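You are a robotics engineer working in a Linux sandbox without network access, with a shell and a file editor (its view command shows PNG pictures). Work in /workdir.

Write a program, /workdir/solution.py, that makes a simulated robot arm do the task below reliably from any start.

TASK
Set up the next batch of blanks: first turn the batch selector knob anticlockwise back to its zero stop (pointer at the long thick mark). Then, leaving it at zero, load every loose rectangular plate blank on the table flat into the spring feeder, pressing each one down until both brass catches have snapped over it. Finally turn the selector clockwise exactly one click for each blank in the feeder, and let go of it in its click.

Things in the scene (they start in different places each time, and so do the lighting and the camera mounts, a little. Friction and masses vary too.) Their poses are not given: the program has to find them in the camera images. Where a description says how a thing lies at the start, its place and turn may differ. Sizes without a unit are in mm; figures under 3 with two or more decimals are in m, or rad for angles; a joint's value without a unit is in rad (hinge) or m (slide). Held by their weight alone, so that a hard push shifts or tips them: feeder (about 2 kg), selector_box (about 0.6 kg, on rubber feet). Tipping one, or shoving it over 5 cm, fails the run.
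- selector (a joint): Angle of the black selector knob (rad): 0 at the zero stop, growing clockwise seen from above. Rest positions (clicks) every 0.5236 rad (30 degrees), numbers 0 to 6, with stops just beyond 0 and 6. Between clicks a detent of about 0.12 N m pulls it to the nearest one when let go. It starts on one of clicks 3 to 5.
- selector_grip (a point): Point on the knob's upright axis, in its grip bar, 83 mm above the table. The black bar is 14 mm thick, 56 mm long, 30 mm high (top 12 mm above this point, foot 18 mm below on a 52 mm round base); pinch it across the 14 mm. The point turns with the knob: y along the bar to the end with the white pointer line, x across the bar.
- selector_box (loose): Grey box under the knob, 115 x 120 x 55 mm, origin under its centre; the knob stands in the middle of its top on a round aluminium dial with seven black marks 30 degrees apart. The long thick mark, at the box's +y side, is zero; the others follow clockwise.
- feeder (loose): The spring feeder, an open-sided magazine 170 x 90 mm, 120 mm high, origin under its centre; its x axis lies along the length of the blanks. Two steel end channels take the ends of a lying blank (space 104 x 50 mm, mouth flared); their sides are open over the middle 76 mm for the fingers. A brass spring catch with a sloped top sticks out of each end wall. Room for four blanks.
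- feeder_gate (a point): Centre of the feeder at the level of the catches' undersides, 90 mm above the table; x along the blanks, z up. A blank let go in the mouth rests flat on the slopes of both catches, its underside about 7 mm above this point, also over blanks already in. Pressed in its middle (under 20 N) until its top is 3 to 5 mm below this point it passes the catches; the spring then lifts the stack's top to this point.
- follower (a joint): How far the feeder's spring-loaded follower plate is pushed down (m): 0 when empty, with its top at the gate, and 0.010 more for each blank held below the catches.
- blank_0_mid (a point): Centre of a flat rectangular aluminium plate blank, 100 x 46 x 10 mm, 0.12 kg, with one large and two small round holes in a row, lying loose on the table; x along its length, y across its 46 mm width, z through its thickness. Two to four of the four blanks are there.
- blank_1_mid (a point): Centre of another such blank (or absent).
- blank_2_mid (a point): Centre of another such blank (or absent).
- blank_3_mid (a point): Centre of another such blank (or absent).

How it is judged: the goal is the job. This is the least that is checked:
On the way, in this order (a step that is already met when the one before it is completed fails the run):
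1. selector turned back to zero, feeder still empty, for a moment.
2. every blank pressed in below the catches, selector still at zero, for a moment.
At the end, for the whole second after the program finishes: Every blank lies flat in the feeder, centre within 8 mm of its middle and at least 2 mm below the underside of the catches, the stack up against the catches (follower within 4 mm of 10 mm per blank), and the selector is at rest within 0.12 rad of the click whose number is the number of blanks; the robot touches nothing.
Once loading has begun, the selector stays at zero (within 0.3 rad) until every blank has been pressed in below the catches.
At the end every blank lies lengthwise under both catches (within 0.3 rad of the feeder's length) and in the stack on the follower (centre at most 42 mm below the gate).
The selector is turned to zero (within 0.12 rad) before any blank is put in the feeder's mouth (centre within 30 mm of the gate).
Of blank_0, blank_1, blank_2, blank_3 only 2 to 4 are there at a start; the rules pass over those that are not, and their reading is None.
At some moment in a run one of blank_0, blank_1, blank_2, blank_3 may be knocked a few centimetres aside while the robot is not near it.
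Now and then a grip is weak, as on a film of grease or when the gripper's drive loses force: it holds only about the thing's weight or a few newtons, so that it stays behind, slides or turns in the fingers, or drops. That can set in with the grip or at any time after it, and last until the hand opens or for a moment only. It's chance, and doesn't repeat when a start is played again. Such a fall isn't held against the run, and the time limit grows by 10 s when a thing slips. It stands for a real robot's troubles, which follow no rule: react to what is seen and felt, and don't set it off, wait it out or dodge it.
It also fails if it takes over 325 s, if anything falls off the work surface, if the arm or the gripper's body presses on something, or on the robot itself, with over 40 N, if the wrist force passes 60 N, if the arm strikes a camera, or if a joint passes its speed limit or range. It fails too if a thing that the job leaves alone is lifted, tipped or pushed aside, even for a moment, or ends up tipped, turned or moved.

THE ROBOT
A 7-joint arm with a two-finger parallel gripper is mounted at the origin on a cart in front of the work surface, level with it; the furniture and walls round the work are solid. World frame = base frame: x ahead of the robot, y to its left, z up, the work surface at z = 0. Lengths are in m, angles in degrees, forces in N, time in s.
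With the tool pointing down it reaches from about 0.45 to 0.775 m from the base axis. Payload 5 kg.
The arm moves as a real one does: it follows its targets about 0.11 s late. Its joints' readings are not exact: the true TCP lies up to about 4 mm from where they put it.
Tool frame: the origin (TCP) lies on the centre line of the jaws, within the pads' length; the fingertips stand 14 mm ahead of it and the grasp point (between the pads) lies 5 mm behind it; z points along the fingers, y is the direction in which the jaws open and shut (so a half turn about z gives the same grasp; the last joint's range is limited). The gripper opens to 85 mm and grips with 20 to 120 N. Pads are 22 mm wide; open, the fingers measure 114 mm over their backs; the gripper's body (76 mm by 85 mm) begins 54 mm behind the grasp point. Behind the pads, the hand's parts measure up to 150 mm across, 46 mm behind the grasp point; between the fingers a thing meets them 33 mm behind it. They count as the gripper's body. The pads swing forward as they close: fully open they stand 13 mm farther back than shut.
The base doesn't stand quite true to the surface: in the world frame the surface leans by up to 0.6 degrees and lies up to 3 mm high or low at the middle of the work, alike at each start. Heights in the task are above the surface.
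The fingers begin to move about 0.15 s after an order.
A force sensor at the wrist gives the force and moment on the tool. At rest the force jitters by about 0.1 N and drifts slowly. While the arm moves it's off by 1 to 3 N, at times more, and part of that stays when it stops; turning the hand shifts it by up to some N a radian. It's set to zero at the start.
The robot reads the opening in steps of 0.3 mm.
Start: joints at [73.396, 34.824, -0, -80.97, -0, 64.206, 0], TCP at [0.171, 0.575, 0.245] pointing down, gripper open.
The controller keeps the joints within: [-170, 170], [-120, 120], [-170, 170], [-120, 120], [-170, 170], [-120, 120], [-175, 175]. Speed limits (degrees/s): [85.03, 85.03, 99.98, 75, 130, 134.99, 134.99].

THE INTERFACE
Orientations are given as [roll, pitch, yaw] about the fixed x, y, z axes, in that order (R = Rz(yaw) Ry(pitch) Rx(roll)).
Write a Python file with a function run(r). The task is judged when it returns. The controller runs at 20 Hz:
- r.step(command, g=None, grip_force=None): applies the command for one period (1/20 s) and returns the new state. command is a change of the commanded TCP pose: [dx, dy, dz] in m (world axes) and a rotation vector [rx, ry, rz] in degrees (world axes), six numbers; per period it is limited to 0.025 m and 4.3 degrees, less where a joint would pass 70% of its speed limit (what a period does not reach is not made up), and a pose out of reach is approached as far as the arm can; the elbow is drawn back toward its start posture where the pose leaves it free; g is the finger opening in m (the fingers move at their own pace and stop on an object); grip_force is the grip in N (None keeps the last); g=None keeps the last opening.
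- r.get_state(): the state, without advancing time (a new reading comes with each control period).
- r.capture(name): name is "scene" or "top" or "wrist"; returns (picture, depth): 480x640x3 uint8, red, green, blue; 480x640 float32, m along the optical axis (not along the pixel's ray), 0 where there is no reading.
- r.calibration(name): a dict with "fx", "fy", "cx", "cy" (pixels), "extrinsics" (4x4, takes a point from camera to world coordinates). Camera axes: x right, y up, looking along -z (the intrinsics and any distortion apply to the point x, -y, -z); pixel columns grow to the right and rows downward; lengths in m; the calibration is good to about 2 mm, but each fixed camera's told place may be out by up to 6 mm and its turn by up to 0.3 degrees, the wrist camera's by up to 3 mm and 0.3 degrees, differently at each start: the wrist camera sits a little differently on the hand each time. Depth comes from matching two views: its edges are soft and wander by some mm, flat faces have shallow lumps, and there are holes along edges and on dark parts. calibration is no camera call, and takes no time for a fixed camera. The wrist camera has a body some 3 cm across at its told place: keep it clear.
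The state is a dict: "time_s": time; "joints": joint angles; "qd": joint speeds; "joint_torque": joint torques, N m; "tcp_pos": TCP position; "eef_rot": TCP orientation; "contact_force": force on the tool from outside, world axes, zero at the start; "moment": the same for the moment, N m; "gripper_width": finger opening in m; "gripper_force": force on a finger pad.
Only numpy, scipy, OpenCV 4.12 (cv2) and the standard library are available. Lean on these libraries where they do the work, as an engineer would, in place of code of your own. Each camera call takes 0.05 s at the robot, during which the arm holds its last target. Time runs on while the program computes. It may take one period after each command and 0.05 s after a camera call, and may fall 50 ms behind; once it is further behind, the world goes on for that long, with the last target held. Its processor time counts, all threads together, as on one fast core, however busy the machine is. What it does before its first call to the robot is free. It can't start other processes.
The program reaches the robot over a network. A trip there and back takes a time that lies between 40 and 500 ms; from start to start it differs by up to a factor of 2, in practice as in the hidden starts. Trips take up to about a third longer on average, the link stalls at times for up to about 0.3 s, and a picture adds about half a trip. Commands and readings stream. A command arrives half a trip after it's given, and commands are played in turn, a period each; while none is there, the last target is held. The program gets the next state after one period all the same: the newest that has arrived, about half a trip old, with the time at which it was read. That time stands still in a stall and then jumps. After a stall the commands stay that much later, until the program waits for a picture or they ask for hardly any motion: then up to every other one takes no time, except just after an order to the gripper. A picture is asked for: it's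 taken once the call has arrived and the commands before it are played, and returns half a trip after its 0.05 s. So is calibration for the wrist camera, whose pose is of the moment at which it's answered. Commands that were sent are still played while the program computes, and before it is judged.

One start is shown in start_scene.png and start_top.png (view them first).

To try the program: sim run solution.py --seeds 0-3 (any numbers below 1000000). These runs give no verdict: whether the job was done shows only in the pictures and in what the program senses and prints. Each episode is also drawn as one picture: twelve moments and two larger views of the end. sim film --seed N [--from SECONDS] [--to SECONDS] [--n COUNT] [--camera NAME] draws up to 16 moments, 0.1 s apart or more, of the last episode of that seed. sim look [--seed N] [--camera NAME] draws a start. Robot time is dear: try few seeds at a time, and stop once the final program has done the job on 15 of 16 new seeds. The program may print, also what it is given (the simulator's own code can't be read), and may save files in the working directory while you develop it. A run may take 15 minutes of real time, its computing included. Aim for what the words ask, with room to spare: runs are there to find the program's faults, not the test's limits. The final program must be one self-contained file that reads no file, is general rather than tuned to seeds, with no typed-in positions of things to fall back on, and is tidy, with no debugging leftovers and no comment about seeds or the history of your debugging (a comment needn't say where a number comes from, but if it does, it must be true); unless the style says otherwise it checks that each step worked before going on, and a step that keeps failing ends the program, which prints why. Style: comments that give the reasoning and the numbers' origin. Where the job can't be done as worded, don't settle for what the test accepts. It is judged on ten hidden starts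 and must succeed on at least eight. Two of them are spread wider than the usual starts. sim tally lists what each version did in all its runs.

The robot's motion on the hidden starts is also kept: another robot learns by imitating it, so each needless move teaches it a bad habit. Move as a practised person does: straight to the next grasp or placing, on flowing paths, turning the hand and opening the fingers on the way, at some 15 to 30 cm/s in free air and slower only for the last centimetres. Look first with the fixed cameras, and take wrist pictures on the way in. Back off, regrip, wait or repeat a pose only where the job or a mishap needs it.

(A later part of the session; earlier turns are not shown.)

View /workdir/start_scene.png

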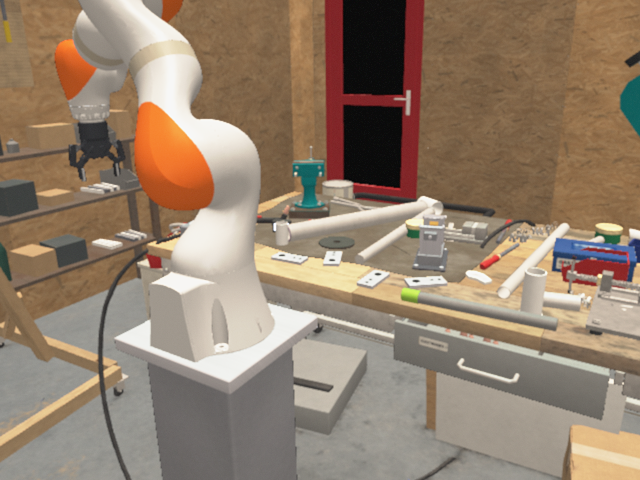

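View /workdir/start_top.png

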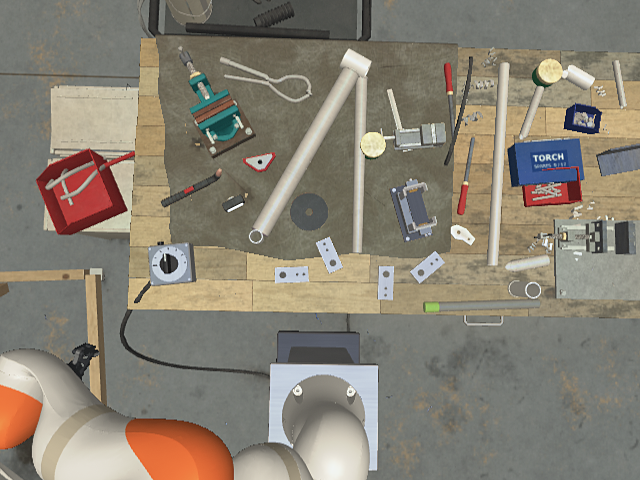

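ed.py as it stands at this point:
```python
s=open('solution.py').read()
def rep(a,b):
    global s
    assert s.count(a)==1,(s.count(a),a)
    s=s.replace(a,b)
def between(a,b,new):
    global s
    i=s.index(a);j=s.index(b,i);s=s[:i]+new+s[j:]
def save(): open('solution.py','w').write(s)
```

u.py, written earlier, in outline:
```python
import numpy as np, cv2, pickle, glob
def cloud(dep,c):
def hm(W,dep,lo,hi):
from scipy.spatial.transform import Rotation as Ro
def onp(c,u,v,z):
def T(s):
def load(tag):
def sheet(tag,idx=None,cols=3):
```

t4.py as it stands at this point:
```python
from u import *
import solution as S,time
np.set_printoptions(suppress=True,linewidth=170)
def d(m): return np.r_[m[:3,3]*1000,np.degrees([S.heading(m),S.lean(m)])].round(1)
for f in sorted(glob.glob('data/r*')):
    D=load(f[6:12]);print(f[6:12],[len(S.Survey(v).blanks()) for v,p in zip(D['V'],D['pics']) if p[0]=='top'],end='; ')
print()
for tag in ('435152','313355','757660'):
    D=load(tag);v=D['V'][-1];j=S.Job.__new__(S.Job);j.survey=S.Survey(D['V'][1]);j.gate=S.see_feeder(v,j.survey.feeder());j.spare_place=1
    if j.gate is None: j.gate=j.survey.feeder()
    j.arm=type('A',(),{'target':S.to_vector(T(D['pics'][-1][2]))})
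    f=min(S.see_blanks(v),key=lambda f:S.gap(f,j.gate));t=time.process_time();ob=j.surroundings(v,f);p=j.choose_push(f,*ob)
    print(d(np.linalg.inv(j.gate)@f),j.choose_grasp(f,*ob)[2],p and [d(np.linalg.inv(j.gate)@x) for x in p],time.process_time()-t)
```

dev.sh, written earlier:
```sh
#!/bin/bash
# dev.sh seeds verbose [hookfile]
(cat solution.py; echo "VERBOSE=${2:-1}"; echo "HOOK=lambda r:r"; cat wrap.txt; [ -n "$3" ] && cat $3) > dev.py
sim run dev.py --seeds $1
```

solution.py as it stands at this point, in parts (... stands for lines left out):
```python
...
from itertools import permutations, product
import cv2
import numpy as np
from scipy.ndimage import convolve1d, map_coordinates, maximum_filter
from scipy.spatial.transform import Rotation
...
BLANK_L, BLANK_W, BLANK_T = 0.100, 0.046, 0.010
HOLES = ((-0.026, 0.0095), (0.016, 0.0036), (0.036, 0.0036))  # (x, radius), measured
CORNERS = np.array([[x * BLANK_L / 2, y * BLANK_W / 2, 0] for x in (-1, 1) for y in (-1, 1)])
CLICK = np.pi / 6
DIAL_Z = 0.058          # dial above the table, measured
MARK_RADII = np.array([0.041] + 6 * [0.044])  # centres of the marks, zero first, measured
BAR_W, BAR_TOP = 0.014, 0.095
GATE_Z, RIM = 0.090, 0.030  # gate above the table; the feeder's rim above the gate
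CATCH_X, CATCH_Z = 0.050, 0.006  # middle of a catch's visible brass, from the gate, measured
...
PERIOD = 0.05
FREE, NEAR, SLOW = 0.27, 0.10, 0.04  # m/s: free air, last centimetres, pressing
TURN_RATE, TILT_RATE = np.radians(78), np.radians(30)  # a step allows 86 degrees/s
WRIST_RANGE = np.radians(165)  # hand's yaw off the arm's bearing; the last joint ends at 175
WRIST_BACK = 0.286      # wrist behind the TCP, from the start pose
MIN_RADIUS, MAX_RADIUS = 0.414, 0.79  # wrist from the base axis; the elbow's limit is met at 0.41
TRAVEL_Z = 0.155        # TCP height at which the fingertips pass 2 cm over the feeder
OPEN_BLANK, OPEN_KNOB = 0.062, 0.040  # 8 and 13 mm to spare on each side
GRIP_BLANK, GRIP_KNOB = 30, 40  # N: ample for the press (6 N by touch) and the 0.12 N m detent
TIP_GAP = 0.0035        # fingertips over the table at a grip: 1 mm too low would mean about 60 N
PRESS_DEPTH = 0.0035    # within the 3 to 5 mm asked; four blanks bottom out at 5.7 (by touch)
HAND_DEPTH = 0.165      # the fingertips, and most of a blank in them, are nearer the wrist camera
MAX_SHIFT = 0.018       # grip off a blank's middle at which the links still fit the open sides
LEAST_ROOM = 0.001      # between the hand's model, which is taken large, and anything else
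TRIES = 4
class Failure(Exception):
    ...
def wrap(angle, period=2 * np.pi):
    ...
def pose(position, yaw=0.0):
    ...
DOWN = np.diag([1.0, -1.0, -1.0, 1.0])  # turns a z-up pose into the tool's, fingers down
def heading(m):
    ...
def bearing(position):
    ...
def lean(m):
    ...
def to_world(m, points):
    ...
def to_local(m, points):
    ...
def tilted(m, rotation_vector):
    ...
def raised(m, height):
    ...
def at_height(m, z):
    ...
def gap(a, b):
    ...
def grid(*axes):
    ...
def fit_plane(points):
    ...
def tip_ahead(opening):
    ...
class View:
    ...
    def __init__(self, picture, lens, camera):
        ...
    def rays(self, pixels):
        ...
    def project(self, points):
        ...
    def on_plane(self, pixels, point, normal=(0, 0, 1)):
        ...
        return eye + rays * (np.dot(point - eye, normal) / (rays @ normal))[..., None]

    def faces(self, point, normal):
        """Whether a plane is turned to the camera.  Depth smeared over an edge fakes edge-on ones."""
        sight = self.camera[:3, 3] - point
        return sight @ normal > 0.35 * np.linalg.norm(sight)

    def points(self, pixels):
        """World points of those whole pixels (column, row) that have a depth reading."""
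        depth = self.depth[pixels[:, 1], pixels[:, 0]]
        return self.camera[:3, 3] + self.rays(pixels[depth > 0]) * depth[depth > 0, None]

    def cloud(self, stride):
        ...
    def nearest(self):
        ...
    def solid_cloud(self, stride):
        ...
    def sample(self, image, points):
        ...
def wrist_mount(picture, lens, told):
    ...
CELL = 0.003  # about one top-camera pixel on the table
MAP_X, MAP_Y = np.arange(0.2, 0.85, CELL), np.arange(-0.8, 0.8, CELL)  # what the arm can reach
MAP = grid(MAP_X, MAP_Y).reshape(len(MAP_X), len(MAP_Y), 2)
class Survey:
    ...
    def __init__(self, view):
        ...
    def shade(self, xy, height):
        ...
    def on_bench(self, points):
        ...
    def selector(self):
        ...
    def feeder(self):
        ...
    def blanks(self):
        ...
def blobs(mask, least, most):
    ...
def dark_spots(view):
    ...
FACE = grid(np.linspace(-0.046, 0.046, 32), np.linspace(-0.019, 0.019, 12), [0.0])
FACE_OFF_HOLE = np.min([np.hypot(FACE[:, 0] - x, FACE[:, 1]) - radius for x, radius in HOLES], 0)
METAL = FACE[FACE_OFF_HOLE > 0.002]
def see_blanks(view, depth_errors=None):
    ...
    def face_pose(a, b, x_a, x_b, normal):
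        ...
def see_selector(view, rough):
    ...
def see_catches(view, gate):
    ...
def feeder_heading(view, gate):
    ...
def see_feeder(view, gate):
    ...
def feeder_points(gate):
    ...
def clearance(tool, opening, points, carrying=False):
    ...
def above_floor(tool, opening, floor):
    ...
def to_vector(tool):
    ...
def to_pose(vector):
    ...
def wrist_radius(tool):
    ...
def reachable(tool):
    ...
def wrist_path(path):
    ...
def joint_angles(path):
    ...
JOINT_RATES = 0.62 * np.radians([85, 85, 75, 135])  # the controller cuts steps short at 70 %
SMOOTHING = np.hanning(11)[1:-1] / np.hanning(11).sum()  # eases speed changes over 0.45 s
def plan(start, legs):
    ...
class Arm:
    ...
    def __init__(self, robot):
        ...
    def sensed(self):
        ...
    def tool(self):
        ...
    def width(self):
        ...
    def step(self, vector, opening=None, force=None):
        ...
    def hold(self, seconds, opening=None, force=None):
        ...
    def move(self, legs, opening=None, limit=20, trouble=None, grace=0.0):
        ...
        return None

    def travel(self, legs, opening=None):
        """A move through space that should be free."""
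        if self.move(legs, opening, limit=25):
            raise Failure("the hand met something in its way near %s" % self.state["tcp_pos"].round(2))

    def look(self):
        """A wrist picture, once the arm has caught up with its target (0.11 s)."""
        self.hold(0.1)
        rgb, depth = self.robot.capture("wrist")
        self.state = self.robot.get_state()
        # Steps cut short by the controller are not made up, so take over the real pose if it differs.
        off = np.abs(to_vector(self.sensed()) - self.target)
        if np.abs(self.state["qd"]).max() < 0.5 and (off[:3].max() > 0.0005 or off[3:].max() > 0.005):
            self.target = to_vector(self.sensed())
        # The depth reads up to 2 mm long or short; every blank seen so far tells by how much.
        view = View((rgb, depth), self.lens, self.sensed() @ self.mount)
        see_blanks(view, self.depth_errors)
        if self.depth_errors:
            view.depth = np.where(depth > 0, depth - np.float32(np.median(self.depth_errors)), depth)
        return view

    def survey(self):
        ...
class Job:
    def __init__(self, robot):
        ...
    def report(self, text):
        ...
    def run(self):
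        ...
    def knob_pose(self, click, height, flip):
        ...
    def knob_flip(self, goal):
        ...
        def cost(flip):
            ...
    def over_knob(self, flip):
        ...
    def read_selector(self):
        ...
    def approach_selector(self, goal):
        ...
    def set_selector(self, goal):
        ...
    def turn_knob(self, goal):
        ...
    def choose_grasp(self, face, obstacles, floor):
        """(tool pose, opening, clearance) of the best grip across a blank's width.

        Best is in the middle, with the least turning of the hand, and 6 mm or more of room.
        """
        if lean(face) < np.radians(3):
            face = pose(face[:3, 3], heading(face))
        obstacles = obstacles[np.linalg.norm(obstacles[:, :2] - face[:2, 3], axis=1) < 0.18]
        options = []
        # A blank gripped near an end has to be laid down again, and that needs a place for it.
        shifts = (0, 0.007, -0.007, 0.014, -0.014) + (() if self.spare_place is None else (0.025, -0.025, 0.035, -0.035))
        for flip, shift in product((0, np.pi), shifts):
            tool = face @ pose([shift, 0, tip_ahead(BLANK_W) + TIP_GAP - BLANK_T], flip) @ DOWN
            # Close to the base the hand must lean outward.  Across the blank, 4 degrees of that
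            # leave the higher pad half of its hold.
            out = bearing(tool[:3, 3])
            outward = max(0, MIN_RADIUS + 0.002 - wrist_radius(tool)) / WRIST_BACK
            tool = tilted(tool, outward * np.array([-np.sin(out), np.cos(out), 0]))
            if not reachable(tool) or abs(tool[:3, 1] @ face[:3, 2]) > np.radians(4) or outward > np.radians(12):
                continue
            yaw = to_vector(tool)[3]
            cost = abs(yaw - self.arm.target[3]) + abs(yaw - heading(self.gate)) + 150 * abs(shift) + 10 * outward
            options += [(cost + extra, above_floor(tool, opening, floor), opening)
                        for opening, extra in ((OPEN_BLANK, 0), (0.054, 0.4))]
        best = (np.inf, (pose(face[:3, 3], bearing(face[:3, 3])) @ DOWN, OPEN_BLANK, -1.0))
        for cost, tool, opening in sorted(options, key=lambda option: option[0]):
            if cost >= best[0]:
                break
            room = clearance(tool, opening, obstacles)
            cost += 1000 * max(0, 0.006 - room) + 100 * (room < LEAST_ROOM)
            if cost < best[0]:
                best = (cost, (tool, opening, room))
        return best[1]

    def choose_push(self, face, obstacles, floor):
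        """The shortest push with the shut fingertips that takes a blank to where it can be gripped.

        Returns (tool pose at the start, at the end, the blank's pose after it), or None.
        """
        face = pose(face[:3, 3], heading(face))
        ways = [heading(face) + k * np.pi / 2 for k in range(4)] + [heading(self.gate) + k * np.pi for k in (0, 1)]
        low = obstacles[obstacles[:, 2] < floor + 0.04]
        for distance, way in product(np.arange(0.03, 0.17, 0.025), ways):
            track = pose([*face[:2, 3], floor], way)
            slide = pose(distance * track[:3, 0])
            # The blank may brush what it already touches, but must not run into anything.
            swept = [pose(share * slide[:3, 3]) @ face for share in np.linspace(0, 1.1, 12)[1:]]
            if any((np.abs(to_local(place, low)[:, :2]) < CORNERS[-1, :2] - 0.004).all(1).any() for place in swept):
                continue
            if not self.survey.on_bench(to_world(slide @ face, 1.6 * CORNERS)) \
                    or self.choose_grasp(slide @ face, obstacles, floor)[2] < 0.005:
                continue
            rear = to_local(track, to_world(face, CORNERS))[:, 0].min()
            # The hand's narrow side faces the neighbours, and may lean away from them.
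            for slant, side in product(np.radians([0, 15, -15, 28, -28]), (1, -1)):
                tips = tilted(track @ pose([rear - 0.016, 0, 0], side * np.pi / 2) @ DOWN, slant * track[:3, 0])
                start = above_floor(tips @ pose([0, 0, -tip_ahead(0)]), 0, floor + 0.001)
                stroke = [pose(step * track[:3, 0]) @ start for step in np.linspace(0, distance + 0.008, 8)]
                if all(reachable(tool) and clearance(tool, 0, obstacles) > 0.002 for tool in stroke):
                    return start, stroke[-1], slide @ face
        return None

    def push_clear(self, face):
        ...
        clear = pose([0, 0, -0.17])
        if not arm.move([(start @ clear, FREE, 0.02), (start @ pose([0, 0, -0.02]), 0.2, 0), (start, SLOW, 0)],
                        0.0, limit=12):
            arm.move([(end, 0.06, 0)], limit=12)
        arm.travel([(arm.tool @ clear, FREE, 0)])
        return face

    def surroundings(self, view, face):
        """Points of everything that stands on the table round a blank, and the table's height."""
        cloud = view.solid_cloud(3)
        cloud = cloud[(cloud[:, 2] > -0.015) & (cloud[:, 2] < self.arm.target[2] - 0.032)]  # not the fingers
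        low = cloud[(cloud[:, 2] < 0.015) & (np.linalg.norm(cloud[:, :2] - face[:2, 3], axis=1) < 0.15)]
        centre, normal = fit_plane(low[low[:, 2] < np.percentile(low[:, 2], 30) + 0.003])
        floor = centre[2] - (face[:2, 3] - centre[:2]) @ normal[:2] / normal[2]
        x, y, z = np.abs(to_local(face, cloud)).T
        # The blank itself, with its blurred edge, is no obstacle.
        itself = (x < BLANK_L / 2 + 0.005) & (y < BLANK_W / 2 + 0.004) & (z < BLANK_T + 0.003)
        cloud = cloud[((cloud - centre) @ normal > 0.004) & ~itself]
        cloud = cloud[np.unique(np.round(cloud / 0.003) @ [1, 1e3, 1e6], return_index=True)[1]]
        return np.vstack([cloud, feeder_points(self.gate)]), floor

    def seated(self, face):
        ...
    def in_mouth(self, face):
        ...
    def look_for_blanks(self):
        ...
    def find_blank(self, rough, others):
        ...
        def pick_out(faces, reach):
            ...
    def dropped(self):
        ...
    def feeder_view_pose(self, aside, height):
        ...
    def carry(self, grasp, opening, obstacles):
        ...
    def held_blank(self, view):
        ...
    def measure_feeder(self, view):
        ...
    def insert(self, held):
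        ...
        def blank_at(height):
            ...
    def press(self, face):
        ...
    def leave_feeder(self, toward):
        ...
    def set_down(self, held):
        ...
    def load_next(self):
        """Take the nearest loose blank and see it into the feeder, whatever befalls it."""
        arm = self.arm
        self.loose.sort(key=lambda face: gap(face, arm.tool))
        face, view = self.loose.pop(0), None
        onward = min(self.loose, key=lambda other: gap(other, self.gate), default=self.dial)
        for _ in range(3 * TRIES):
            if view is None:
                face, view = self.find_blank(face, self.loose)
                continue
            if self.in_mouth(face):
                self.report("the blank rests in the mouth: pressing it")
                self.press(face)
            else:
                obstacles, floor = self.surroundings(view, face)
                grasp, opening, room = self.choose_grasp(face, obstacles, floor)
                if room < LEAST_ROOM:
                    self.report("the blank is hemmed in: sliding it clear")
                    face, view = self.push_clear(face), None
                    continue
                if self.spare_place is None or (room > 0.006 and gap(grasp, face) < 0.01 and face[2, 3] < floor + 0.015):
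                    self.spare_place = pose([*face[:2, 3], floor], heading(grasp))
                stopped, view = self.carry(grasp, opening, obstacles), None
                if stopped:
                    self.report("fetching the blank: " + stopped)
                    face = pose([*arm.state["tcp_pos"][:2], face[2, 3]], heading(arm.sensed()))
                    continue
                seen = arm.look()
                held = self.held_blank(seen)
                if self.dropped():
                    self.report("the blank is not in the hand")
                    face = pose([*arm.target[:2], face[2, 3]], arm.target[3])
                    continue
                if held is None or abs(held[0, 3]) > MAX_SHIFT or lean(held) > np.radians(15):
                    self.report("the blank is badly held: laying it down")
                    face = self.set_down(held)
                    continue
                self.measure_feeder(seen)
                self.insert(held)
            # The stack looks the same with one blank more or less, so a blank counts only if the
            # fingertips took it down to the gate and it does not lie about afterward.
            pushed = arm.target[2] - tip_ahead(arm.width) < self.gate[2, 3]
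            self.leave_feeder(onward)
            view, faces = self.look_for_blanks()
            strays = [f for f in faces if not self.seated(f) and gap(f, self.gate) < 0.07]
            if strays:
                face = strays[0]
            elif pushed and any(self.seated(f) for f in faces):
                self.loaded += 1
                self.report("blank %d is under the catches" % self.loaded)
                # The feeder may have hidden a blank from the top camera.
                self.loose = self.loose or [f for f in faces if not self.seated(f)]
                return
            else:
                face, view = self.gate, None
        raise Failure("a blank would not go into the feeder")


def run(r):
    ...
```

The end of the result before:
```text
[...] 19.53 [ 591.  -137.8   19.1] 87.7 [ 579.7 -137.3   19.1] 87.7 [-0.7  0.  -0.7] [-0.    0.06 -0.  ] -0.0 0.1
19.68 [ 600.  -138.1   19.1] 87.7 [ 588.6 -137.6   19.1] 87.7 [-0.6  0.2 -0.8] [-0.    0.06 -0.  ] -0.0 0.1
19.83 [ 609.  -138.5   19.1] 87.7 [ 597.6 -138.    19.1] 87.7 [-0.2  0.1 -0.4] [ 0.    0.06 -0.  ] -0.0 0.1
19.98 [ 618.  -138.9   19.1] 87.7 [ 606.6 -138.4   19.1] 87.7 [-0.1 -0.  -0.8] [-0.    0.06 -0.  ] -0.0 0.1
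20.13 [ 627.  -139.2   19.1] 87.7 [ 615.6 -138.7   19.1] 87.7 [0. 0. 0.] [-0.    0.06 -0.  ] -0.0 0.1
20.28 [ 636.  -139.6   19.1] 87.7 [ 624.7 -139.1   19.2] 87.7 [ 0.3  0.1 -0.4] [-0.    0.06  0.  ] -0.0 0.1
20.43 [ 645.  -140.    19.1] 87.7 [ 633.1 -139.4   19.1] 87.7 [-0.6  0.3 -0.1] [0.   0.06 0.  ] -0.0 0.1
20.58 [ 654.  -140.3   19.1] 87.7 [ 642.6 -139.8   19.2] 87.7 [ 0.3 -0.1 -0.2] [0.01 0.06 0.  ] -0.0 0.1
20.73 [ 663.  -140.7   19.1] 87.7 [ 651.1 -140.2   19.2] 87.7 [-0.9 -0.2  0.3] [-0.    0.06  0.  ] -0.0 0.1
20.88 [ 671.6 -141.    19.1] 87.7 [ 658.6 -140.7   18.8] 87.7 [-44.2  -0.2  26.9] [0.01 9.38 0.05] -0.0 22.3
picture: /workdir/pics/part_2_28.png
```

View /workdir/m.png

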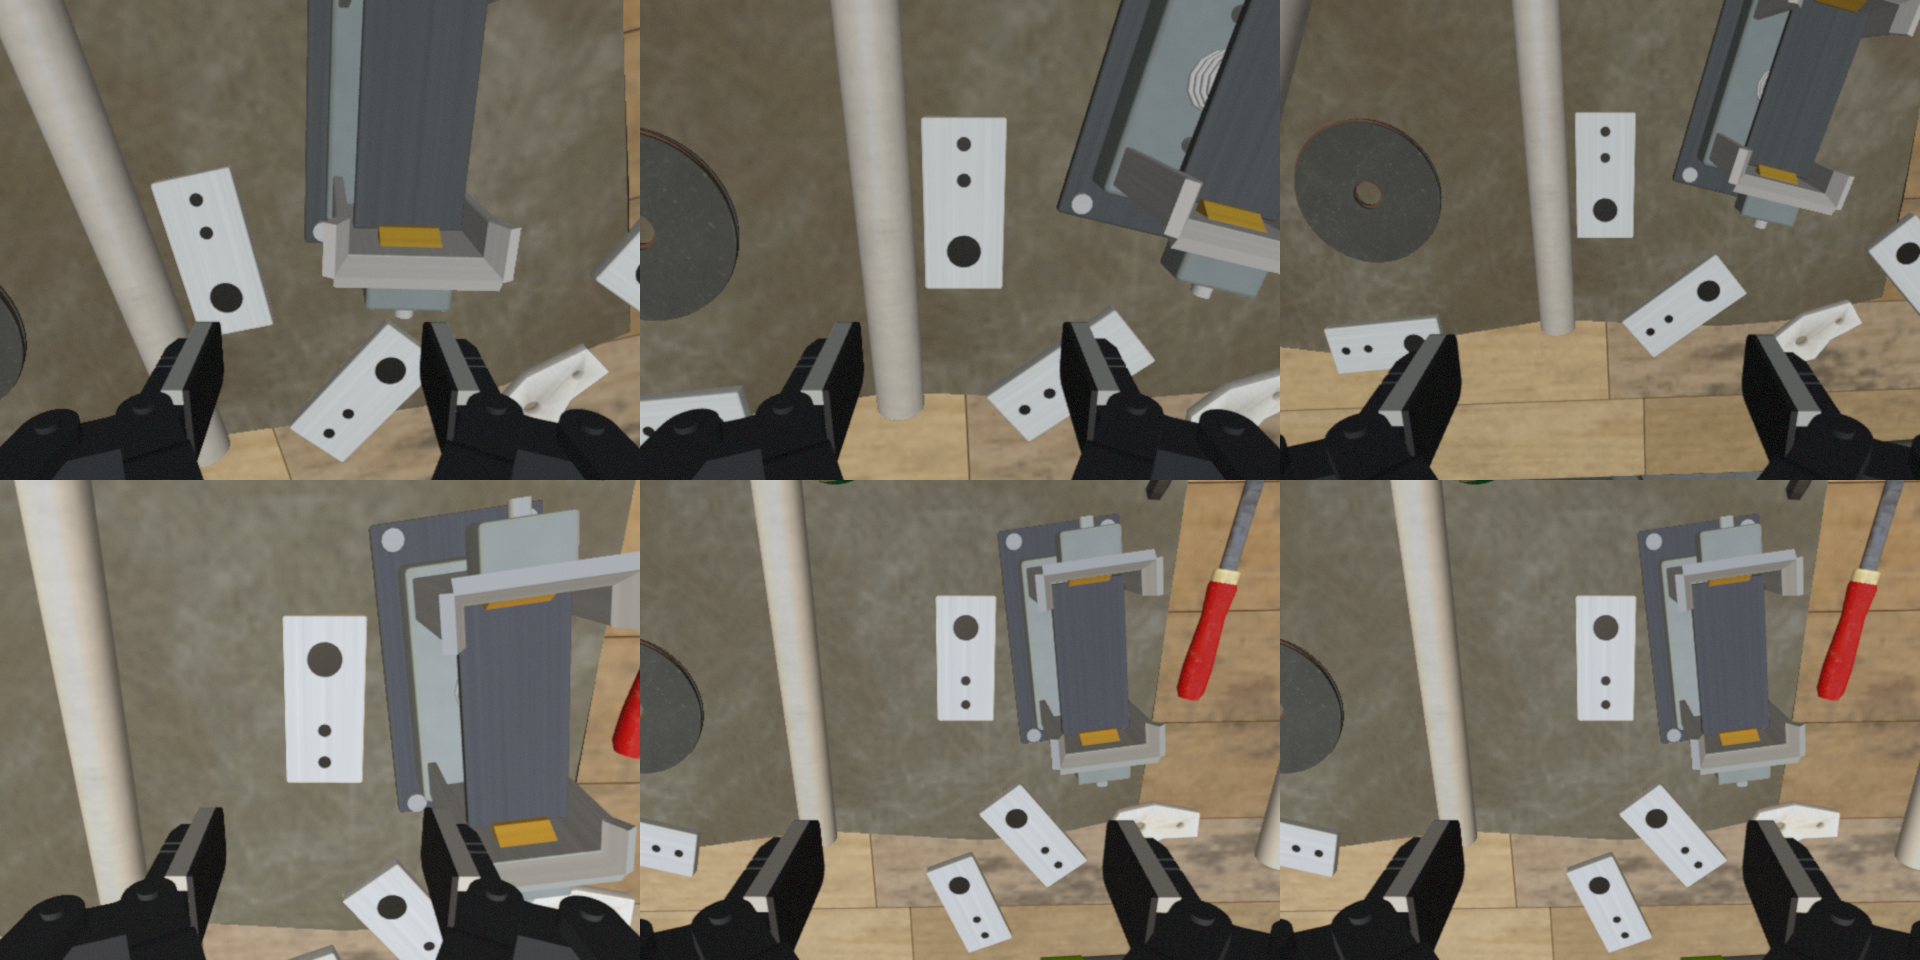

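```bash
cd /workdir; python3 - <<'E'
from ed import *
between("    def choose_push(","    def surroundings(",'''    def choose_slide(self, face, view):
        """The shortest slide, under the shut fingertips, that takes a blank to where it can be gripped.

        Returns (tool pose with the tips on the blank, the slide as a vector), or None.
        """
        obstacles, floor = self.surroundings(view, face)
        level = pose([*face[:2, 3], floor + BLANK_T], heading(face))
        low = obstacles[obstacles[:, 2] < floor + 0.04]

        def touches(place):
            return (np.abs(to_local(place, low)[:, :2]) < CORNERS[-1, :2] - 0.003).all(1).sum()

        # The hand may turn its narrow side to a tall neighbour, and lean away from it.
        hands = []
        for slant, quarter in product(np.radians([0, 15, -15, 28, -28]), (0, 1, -1, 2)):
            tool = pose(face[:3, 3], heading(self.gate) + quarter * np.pi / 2) @ DOWN
            tool = tilted(tool, slant * tool[:3, 1]) @ pose([0.011 * np.sign(slant), 0, -tip_ahead(0)])
            if reachable(tool) and clearance(tool, 0, obstacles) > 0.002:
                hands.append(tool)
        ways = np.r_[heading(self.gate) + np.radians(np.arange(0, 360, 30)), heading(face), heading(face) + np.pi]
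        for distance, way in product(np.arange(0.02, 0.17, 0.02), ways):
            slide = distance * np.array([np.cos(way), np.sin(way), 0])
            steps = [pose(share * slide) for share in np.linspace(0, 1, 9)[1:]]
            margin = to_world(steps[-1] @ level, 1.4 * CORNERS)
            # It must end on bench that is in plain view, and run into nothing on the way.
            if not (view.shows(margin) and self.survey.on_bench(margin)) \\
                    or any(touches(step @ level) > touches(level) for step in steps) \\
                    or self.choose_grasp(steps[-1] @ level, obstacles, floor)[2] < 0.004:
                continue
            for tool in hands:
                if all(reachable(step @ tool) and clearance(step @ tool, 0, obstacles) > 0.002 for step in steps):
                    return tool, slide
        return None

    def slide_clear(self, face):
        """Draw a hemmed-in blank into the open.  Returns where it should be now."""
        arm = self.arm
        arm.travel([(pose([*face[:2, 3], 0.27], arm.target[3]) @ DOWN, FREE, 0)], 0.085)
        choice = self.choose_slide(face, arm.look())
        if choice is None:
            raise Failure("no room for the fingers round the blank at %s" % face[:3, 3].round(2))
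        tool, slide = choice
        away = pose([0, 0, -0.15])
        arm.travel([(tool @ away, FREE, 0.02), (raised(tool, 0.02), 0.2, 0), (raised(tool, 0.002), SLOW, 0)], 0.0)
        arm.drag(slide)
        arm.travel([(arm.tool @ away, FREE, 0)])
        return pose(slide) @ face

''')
rep("""    def look(self):""",'''    def drag(self, slide):
        """Feel down onto what lies just under the fingertips, and draw it along under 8 N.

        Such contact is stiff (60 N/mm, by touch) and the readings are late, so the tips land at
        1 mm/s, and take a second to correct an error in the force.
        """
        self.hold(0.3)
        rest, lowest = self.state["contact_force"], self.target[2] - 0.005
        goal, landed, read_at = self.target[:2] + slide[:2], False, None
        while self.target[2] > lowest and np.linalg.norm(goal - self.target[:2]) > 1e-4:
            force, change = self.state["contact_force"] - rest, np.zeros(6)
            if np.linalg.norm(force) > 35:
                break
            if self.state["time_s"] != read_at:  # no moving blind while the link stalls
                landed, read_at = landed or force[2] > 2, self.state["time_s"]
                change[2] = PERIOD * ((force[2] - 8) / 60e3 if landed else -0.001)
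                if landed:
                    left = goal - self.target[:2]
                    change[:2] = left * min(1, PERIOD * 0.02 / np.linalg.norm(left))
            self.step(self.target + change)

    def look(self):''')
rep("""    def points(self, pixels):""",'''    def shows(self, points):
        """Whether all the points are in a wrist picture, and not behind the fingers."""
        pixels = self.project(points)
        return ((pixels > 0) & (pixels < [639, 479])).all() and (self.sample(self.nearest(), points) > HAND_DEPTH).all()

    def points(self, pixels):''')
rep("self.push_clear(face)","self.slide_clear(face)")
save()
E
cat > t4.py <<'E'
from u import *
import solution as S,time,sys
np.set_printoptions(suppress=True,linewidth=170)
def d(m): return np.r_[m[:3,3]*1000,np.degrees([S.heading(m),S.lean(m)])].round(1)
for tag in sys.argv[1:]:
    D=load(tag);v=D['V'][-1];j=S.Job.__new__(S.Job);j.survey=S.Survey(D['V'][1]);j.gate=S.see_feeder(v,j.survey.feeder());j.spare_place=1
    if j.gate is None: j.gate=j.survey.feeder();print('nogate')
    j.arm=type('A',(),{'target':S.to_vector(T(D['pics'][-1][2]))})
    f=min(S.see_blanks(v),key=lambda f:S.gap(f,v.camera));t=time.process_time();p=j.choose_slide(f,v)
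    print(d(f),p and (d(p[0]),p[1],S.to_world(p[0],S.grid([-.011,.011],[0],[.014]))*1000),time.process_time()-t)
E
python3 t4.py 435152 757660
```

```text
[ 606.6 -138.7   11.3   -2.5    0.5] (array([ 604.7, -145.5,   27.7, -106. ,   15. ]), array([-0.00550833, -0.0192265 ,  0.        ]), array([[ 606.61243672, -138.73887284,   11.29824767],
       [ 600.75973563, -159.16738325,   16.99226667]])) 0.1878422350000002
[ 635.1 -224.6   10.8  179.     0.6] (array([ 635.1, -224.6,   24.8,   97.1,    0. ]), array([0.03191716, 0.02411006, 0.        ]), array([[ 636.41403303, -235.48373059,   10.81415298],
       [ 633.7072961 , -213.65087519,   10.81415298]])) 0.3909464090000001
```

```bash
cd /workdir; (./dev.sh 28 0 drop.txt; ./dev.sh 37 0 drop.txt; sed 's/RANGE=(.01,.22)/RANGE=(.06,.17)/' drop.txt > drop2.txt; ./dev.sh 22-23 0 drop2.txt) | grep -v drawn
```

```text
seed 28: stopped at 88.38 s: the program stopped with an error, or used up its computing time (88.38 s, 0.74 s of it while the program computed)
  peaks (forces smoothed over 0.04 s; joint_speed as a share of its limit): {'wrist_N': 13.14, 'joint_speed': 0.62}
  printed:
    Traceback (most recent call last):
      File "/workdir/dev.py", line 1185, in run
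        _p.dump(dict(log=LOG,pics=PICS,lens=ARM[0].lens,mount=ARM[0].mount),open('data/r%s.pkl'%tag,'wb'))
        ~~~~~~~^^^^^^^^^^^^^^^^^^^^^^^^^^^^^^^^^^^^^^^^^^^^^^^^^^^^^^^^^^^^^^^^^^^^^^^^^^^^^^^^^^^^^^^^^^^
    OSError: [Errno 27] File too large
      6.7 s  selector at click 0
       DROP at [-146.4  107.9   80.    14.9    0. ]
     12.6 s  fetching the blank: slipped
     13.4 s  the blank lies 76 mm from where it was expected
     14.4 s  the blank is hemmed in: sliding it clear
     32.4 s  blank 1 is under the catches
       DROP at [-86.9   1.7  79.1 -12.2   0. ]
     37.0 s  fetching the blank: slipped
     37.9 s  the blank is not where it was: looking from higher up
     44.4 s  the blank is badly held: laying it down
     54.7 s  blank 2 is under the catches
       DROP at [-70.  -77.7  79.3  24.9   0. ]
     59.5 s  fetching the blank: slipped
     60.3 s  the blank is not where it was: looking from higher up
     69.3 s  blank 3 is under the catches
       DROP at [-7.4  0.1 57.5 -0.1  0. ]
     76.1 s  inserting: slipped
     77.5 s  the blank rests in the mouth: pressing it
     80.3 s  blank 4 is under the catches
     88.4 s  selector at click 4
     88.4 s  done: 4 blanks loaded, selector at click 4
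    tag 435152 
1 run
seed 37: ran (64.35 s, 1.09 s of it while the program computed)
  peaks (forces smoothed over 0.04 s; joint_speed as a share of its limit): {'wrist_N': 12.46, 'joint_speed': 0.62}
  printed:
      6.8 s  selector at click 0
       DROP at [-68.7  94.3  80.    1.2   0. ]
     12.4 s  fetching the blank: slipped
     13.1 s  the blank lies 83 mm from where it was expected
     14.1 s  the blank is hemmed in: sliding it clear
     31.4 s  blank 1 is under the catches
       DROP at [-78.3  13.2  79.3   9.5   0. ]
     36.0 s  fetching the blank: slipped
     36.8 s  the blank lies 32 mm from where it was expected
     43.0 s  blank 2 is under the catches
       DROP at [-173.3   74.5   72.8   10.2    0. ]
     47.5 s  fetching the blank: slipped
     48.3 s  the blank lies 43 mm from where it was expected
     54.8 s  blank 3 is under the catches
       DROP at [-46.8  45.6  80.    7.5   0. ]
     60.8 s  the blank is not in the hand
     61.6 s  the blank lies 32 mm from where it was expected
     61.6 s  the blank is hemmed in: sliding it clear
    Stopped: no room for the fingers round the blank at [ 0.65 -0.31  0.12]
    tag 757660 
1 run
seed 22: stopped at 118.44 s: the program stopped with an error, or used up its computing time (118.44 s, 1.12 s of it while the program computed)
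  peaks (forces smoothed over 0.04 s; joint_speed as a share of its limit): {'wrist_N': 15.03, 'joint_speed': 0.62}
  printed:
    Traceback (most recent call last):
      File "/workdir/dev.py", line 1185, in run
        _p.dump(dict(log=LOG,pics=PICS,lens=ARM[0].lens,mount=ARM[0].mount),open('data/r%s.pkl'%tag,'wb'))
        ~~~~~~~^^^^^^^^^^^^^^^^^^^^^^^^^^^^^^^^^^^^^^^^^^^^^^^^^^^^^^^^^^^^^^^^^^^^^^^^^^^^^^^^^^^^^^^^^^^
    OSError: [Errno 27] File too large
      7.1 s  selector at click 0
       DROP at [-72.2 134.3  80.   30.4   0. ]
     12.3 s  fetching the blank: slipped
     13.1 s  the blank lies 58 mm from where it was expected
     14.0 s  the blank is hemmed in: sliding it clear
     27.4 s  the blank lies 51 mm from where it was expected
     27.4 s  the blank is hemmed in: sliding it clear
     42.1 s  the blank is badly held: laying it down
     46.6 s  the blank lies 34 mm from where it was expected
     54.0 s  blank 1 is under the catches
       DROP at [-128.8  -21.8   65.   -29.9    0. ]
     58.2 s  fetching the blank: slipped
     59.0 s  the blank is not where it was: looking from higher up
     68.6 s  blank 2 is under the catches
       DROP at [-122.3   90.5   56.6  -32.3    0. ]
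     72.8 s  fetching the blank: slipped
     73.7 s  the blank lies 80 mm from where it was expected
     78.1 s  the blank is badly held: laying it down
     88.3 s  blank 3 is under the catches
       DROP at [-95.3  83.3  80.   14.7   0. ]
     93.2 s  fetching the blank: slipped
     94.0 s  the blank is not where it was: looking from higher up
    100.2 s  the blank is badly held: laying it down
    110.9 s  blank 4 is under the catches
    118.4 s  selector at click 4
    118.4 s  done: 4 blanks loaded, selector at click 4
    tag 525737 
seed 23: ran (20.55 s, 0.84 s of it while the program computed)
  peaks (forces smoothed over 0.04 s; joint_speed as a share of its limit): {'wrist_N': 13.03, 'joint_speed': 0.6}
  printed:
      8.4 s  selector at click 0
       DROP at [-101.2   65.7   80.    34.9    0. ]
     14.0 s  fetching the blank: slipped
     14.9 s  the blank is not where it was: looking from higher up
     17.6 s  the blank is hemmed in: sliding it clear
    Stopped: no room for the fingers round the blank at [ 0.5  -0.14  0.02]
    tag 710009 
2 run
```

```bash
cd /workdir; rm data/r435152.pkl data/r525737.pkl; sed -i 's/pics=PICS,/pics=PICS if len(PICS)<24 else PICS[:2]+PICS[-22:],/' wrap.txt; python3 -c "
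from u import *
ims=[]
for t,idx in (('757660',[-3,-2,-1]),('710009',[-4,-2,-1])):
    D=pickle.load(open('data/r%s.pkl'%t,'rb'));ims+=[D['pics'][i][1][0][...,::-1] for i in idx]
cv2.imwrite('m.png',np.vstack([np.hstack(ims[:3]),np.hstack(ims[3:])]))
trace('757660',17.5,25,6)
"; python3 t4.py 757660 710009
```

View /workdir/m.png

```text
17.78 [ 631.9 -222.5   27. ] 97.2 [ 631.9 -222.5   28.6] 97.2 [ 0.  -0.4 -0.5] [-0.02 -0.   -0.01] 0.0 0.0
18.08 [ 631.9 -222.5   26.9] 97.2 [ 631.9 -222.5   26.9] 97.2 [ 0.  -0.5  0. ] [-0.01  0.   -0.01] 0.0 0.0
18.38 [ 631.9 -222.5   26.7] 97.2 [ 631.9 -222.4   26.8] 97.2 [ 0.1 -0.4  0. ] [-0.01  0.   -0.01] 0.0 0.0
18.68 [ 631.9 -222.5   26.4] 97.2 [ 631.9 -222.5   26.5] 97.2 [ 0.1 -0.5  0.1] [-0.   -0.   -0.01] 0.0 0.0
18.98 [ 631.9 -222.5   26.1] 97.2 [ 631.9 -222.5   26.2] 97.2 [ 0.1 -0.6  0.1] [-0.01 -0.   -0.01] 0.0 0.0
19.29 [ 631.9 -222.5   25.8] 97.2 [ 631.9 -222.5   25.9] 97.2 [ 0.  -0.4  0.1] [-0.   -0.   -0.01] 0.0 0.0
19.59 [ 631.9 -222.5   25.5] 97.2 [ 631.9 -222.5   25.7] 97.2 [-0.  -0.5  0.2] [-0.01  0.   -0.01] 0.0 0.0
19.88 [ 631.9 -222.5   25.2] 97.2 [ 631.9 -222.5   25.4] 97.2 [-0.  -0.6  0.1] [-0.01 -0.   -0.01] 0.0 0.0
20.19 [ 631.9 -222.5   24.9] 97.2 [ 631.9 -222.6   25.2] 97.1 [ 0.1 -0.5  0. ] [-0.01 -0.   -0.01] 0.0 0.0
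20.48 [ 631.9 -222.5   24.6] 97.2 [ 631.9 -222.6   24.9] 97.1 [-0.  -0.4 -0. ] [-0.01  0.01 -0.01] 0.0 0.0
20.79 [ 631.9 -222.5   24.3] 97.2 [ 631.9 -222.5   24.6] 97.2 [-0.2 -0.4 -0.1] [-0.01  0.   -0.01] 0.0 0.0
21.09 [ 631.9 -222.5   24. ] 97.2 [ 631.9 -222.5   24.2] 97.1 [ 0.  -0.3 -0. ] [-0.01  0.01 -0.01] 0.0 0.0
21.39 [ 631.9 -222.5   23.7] 97.2 [ 631.9 -222.5   23.9] 97.2 [-0.1 -0.5 -0. ] [-0.01  0.   -0.01] 0.0 0.0
21.68 [ 631.5 -219.5   23.6] 97.2 [ 632.  -222.5   23.8] 97.2 [-1.3  0.   6. ] [ 0.1   0.31 -0.01] 0.0 3.0
21.98 [ 630.8 -213.5   23.6] 97.2 [ 631.7 -219.1   23.8] 97.1 [ 0.2 -2.2  6.4] [-0.33 -0.03 -0.01] 0.0 3.2
22.29 [ 630.  -207.6   23.5] 97.2 [ 631.  -212.9   23.9] 97.2 [ 0.5 -2.2  7.2] [-0.37 -0.04 -0.01] 0.0 3.6
22.59 [ 629.4 -202.6   23.8] 97.2 [ 630.2 -207.    23.9] 97.1 [ 0.1 -2.5  7.9] [-0.41 -0.04 -0.01] 0.0 4.0
22.89 [ 629.4 -202.6   64.3] 97.2 [ 629.3 -202.7   25.5] 97.2 [ 0.  -0.6 -1.4] [-0.    0.   -0.02] 0.0 0.0
23.19 [ 629.4 -202.6  143.7] 97.2 [ 629.4 -202.7   76.2] 97.2 [ 0.7 -1.6 -0.5] [-0.01  0.   -0.01] 0.0 0.0
23.49 [ 629.4 -202.6  173.5] 97.2 [ 629.7 -202.7  152.3] 97.2 [ 0.4 -0.8  1.3] [-0.01  0.01 -0.02] 0.0 0.0
23.79 [ 629.4 -202.6  172.4] 92.0 [ 629.5 -202.6  173.4] 97.1 [ 0.1 -0.6  0.1] [-0.01  0.01 -0.01] 0.0 0.0
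24.09 [ 629.4 -202.6  167.5] 69.9 [ 629.4 -202.7  171.7] 88.9 [-0.2  0.2  0.4] [-0.01  0.   -0.  ] 34.4 0.0
24.39 [ 629.4 -202.6  162.3] 46.5 [ 629.4 -202.6  166.6] 66.4 [ 0.9  0.1 -0.3] [-0.   -0.01  0.01] 62.0 0.0
24.69 [ 629.4 -202.6  157.1] 23.3 [ 629.4 -202.7  161.4] 43.0 [0.5 0.1 0.9] [ 0.   -0.01  0.02] 62.0 0.0
24.99 [ 629.4 -202.6  155. ] 13.8 [ 629.4 -202.6  156.5] 20.8 [ 1.   1.6 -0.3] [ 0.   -0.01  0.03] 62.0 0.0
[ 646.2 -313.2  115.5  177.8   18.2] None 0.45984446800000023
[ 500.9 -141.1   24.4 -161.1   18.9] None 0.23668017100000016
```

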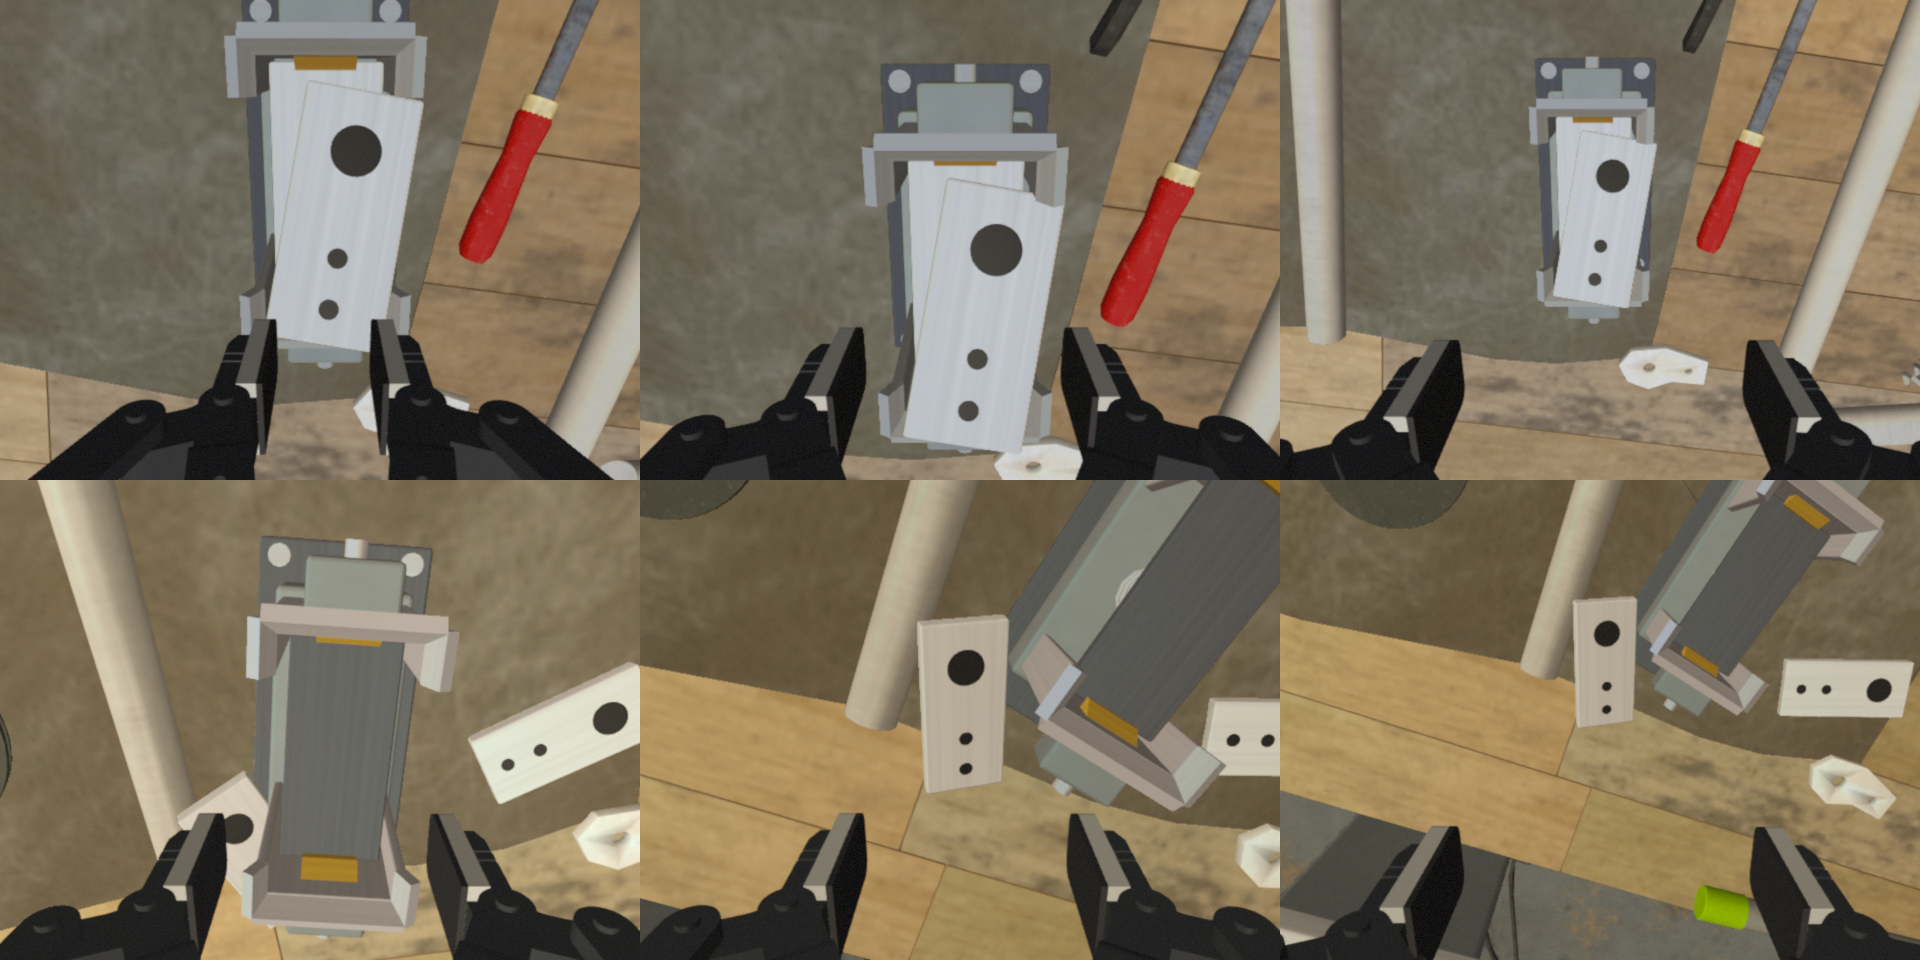

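```bash
cd /workdir; cat > t5.py <<'E'
from u import *
import solution as S,time,sys
np.set_printoptions(suppress=True,linewidth=170)
def d(m): return np.r_[m[:3,3]*1000,np.degrees([S.heading(m),S.lean(m)])].round(1)
D=load('757660');v=D['V'][-2];j=S.Job.__new__(S.Job);j.survey=S.Survey(D['V'][1]);j.gate=j.survey.feeder();j.spare_place=1
for k in (-9,-8,-7,-6,-5):
    g=S.see_feeder(D['V'][k],j.gate)
    if g is not None and abs(g[2,3]-.09)<.004:j.gate=g
j.arm=type('A',(),{'target':S.to_vector(T(D['pics'][-2][2]))});print(j.arm.target)
f=max(S.see_blanks(v),key=lambda f:f[2,3]);print(d(np.linalg.inv(j.gate)@f));ob,fl=j.surroundings(v,f)
print(j.choose_grasp(f,ob,fl)[2])
for sh in (0,.007,-.007,.014,-.014):
  for op in (.062,.054,.07):
    t=f@S.pose([sh,0,.005],np.pi)@S.DOWN;c=np.array([S.clearance(t,op,p[None]) for p in ob[np.linalg.norm(ob-t[:3,3],axis=1)<.06]]);P=ob[np.linalg.norm(ob-t[:3,3],axis=1)<.06]
    k=c.argmin();print(sh,op,round(c[k]*1000,1),(S.to_local(t,P[k])*1000).round(),(S.to_local(j.gate,P[k])*1000).round())
E
python3 t5.py
```

```text
[ 0.6493476  -0.30475974  0.15498911  0.14157477 -0.00004148  0.00008121]
[ -6.4  -7.8  25.1 169.7  18.3]
0.000998839999056332
0 0.062 6.6 [ 14. -23.  18.] [ 7. 13.  8.]
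0 0.054 6.6 [ 14. -23.  18.] [ 7. 13.  8.]
0 0.07 6.6 [ 14. -23.  18.] [ 7. 13.  8.]
0.007 0.062 7.0 [ -7. -23.  19.] [-20.  18.  16.]
0.007 0.054 7.0 [ -7. -23.  19.] [-20.  18.  16.]
0.007 0.07 7.0 [ -7. -23.  19.] [-20.  18.  16.]
-0.007 0.062 6.6 [  7. -23.  18.] [ 7. 13.  8.]
-0.007 0.054 6.6 [  7. -23.  18.] [ 7. 13.  8.]
-0.007 0.07 6.6 [  7. -23.  18.] [ 7. 13.  8.]
0.014 0.062 1.0 [-12.  27.  12.] [-38. -30.  27.]
0.014 0.054 1.0 [-12.  27.  12.] [-38. -30.  27.]
0.014 0.07 1.0 [-12.  27.  12.] [-38. -30.  27.]
-0.014 0.062 5.0 [ 19. -48. -12.] [38. 33. 30.]
-0.014 0.054 5.8 [ 19. -48. -12.] [38. 33. 30.]
-0.014 0.07 5.0 [ 19. -48. -12.] [38. 33. 30.]
```

```bash
cd /workdir; python3 - <<'E'
from ed import *
rep("""        for flip, shift in product((0, np.pi), shifts):
            tool = face @ pose([shift, 0, tip_ahead(BLANK_W) + TIP_GAP - BLANK_T], flip) @ DOWN
""","""        # On a blank with one end raised, the hand may stay more upright than square to it.
        pitch = np.arcsin(face[2, 0])
        for flip, shift, upright in product((0, np.pi), shifts, {0, pitch / 2, pitch}):
            tool = face @ pose([shift, 0, tip_ahead(BLANK_W) + TIP_GAP - BLANK_T], flip) @ DOWN
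            tool = tilted(tool, upright * face[:3, 1])
""")
rep("""            cost = abs(yaw - self.arm.target[3]) + abs(yaw - heading(self.gate)) + 150 * abs(shift) + 10 * outward
""","""            # Costs are in radians of turning.
            cost = (abs(yaw - self.arm.target[3]) + abs(yaw - heading(self.gate))
                    + 150 * abs(shift) + 10 * (outward + abs(upright)))
""")
rep("""        for slant, quarter in product(np.radians([0, 15, -15, 28, -28]), (0, 1, -1, 2)):
            tool = pose(face[:3, 3], heading(self.gate) + quarter * np.pi / 2) @ DOWN
""","""        for along, slant, turn in product((0, 0.025, -0.025), np.radians([0, 15, -15, 28, -28]),
                                          np.radians([0, 45, -45, 90, -90, 135, -135, 180])):
            tool = pose(to_world(face, [along, 0, 0]), heading(self.gate) + turn) @ DOWN
""")
rep("""                if held is None or abs(held[0, 3]) > MAX_SHIFT or lean(held) > np.radians(15):
""","""                if held is None or abs(held[0, 3]) > MAX_SHIFT or lean(held) > np.radians(15) \\
                        or not reachable(self.gate @ np.linalg.inv(held)):
""")
save()
E
python3 t5.py | head -3; python3 t4.py 710009
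```

```text
[ 0.6493476  -0.30475974  0.15498911  0.14157477 -0.00004148  0.00008121]
[ -6.4  -7.8  25.1 169.7  18.3]
0.005672656224180308
[ 500.9 -141.1   24.4 -161.1   18.9] None 0.26340053900000004
```

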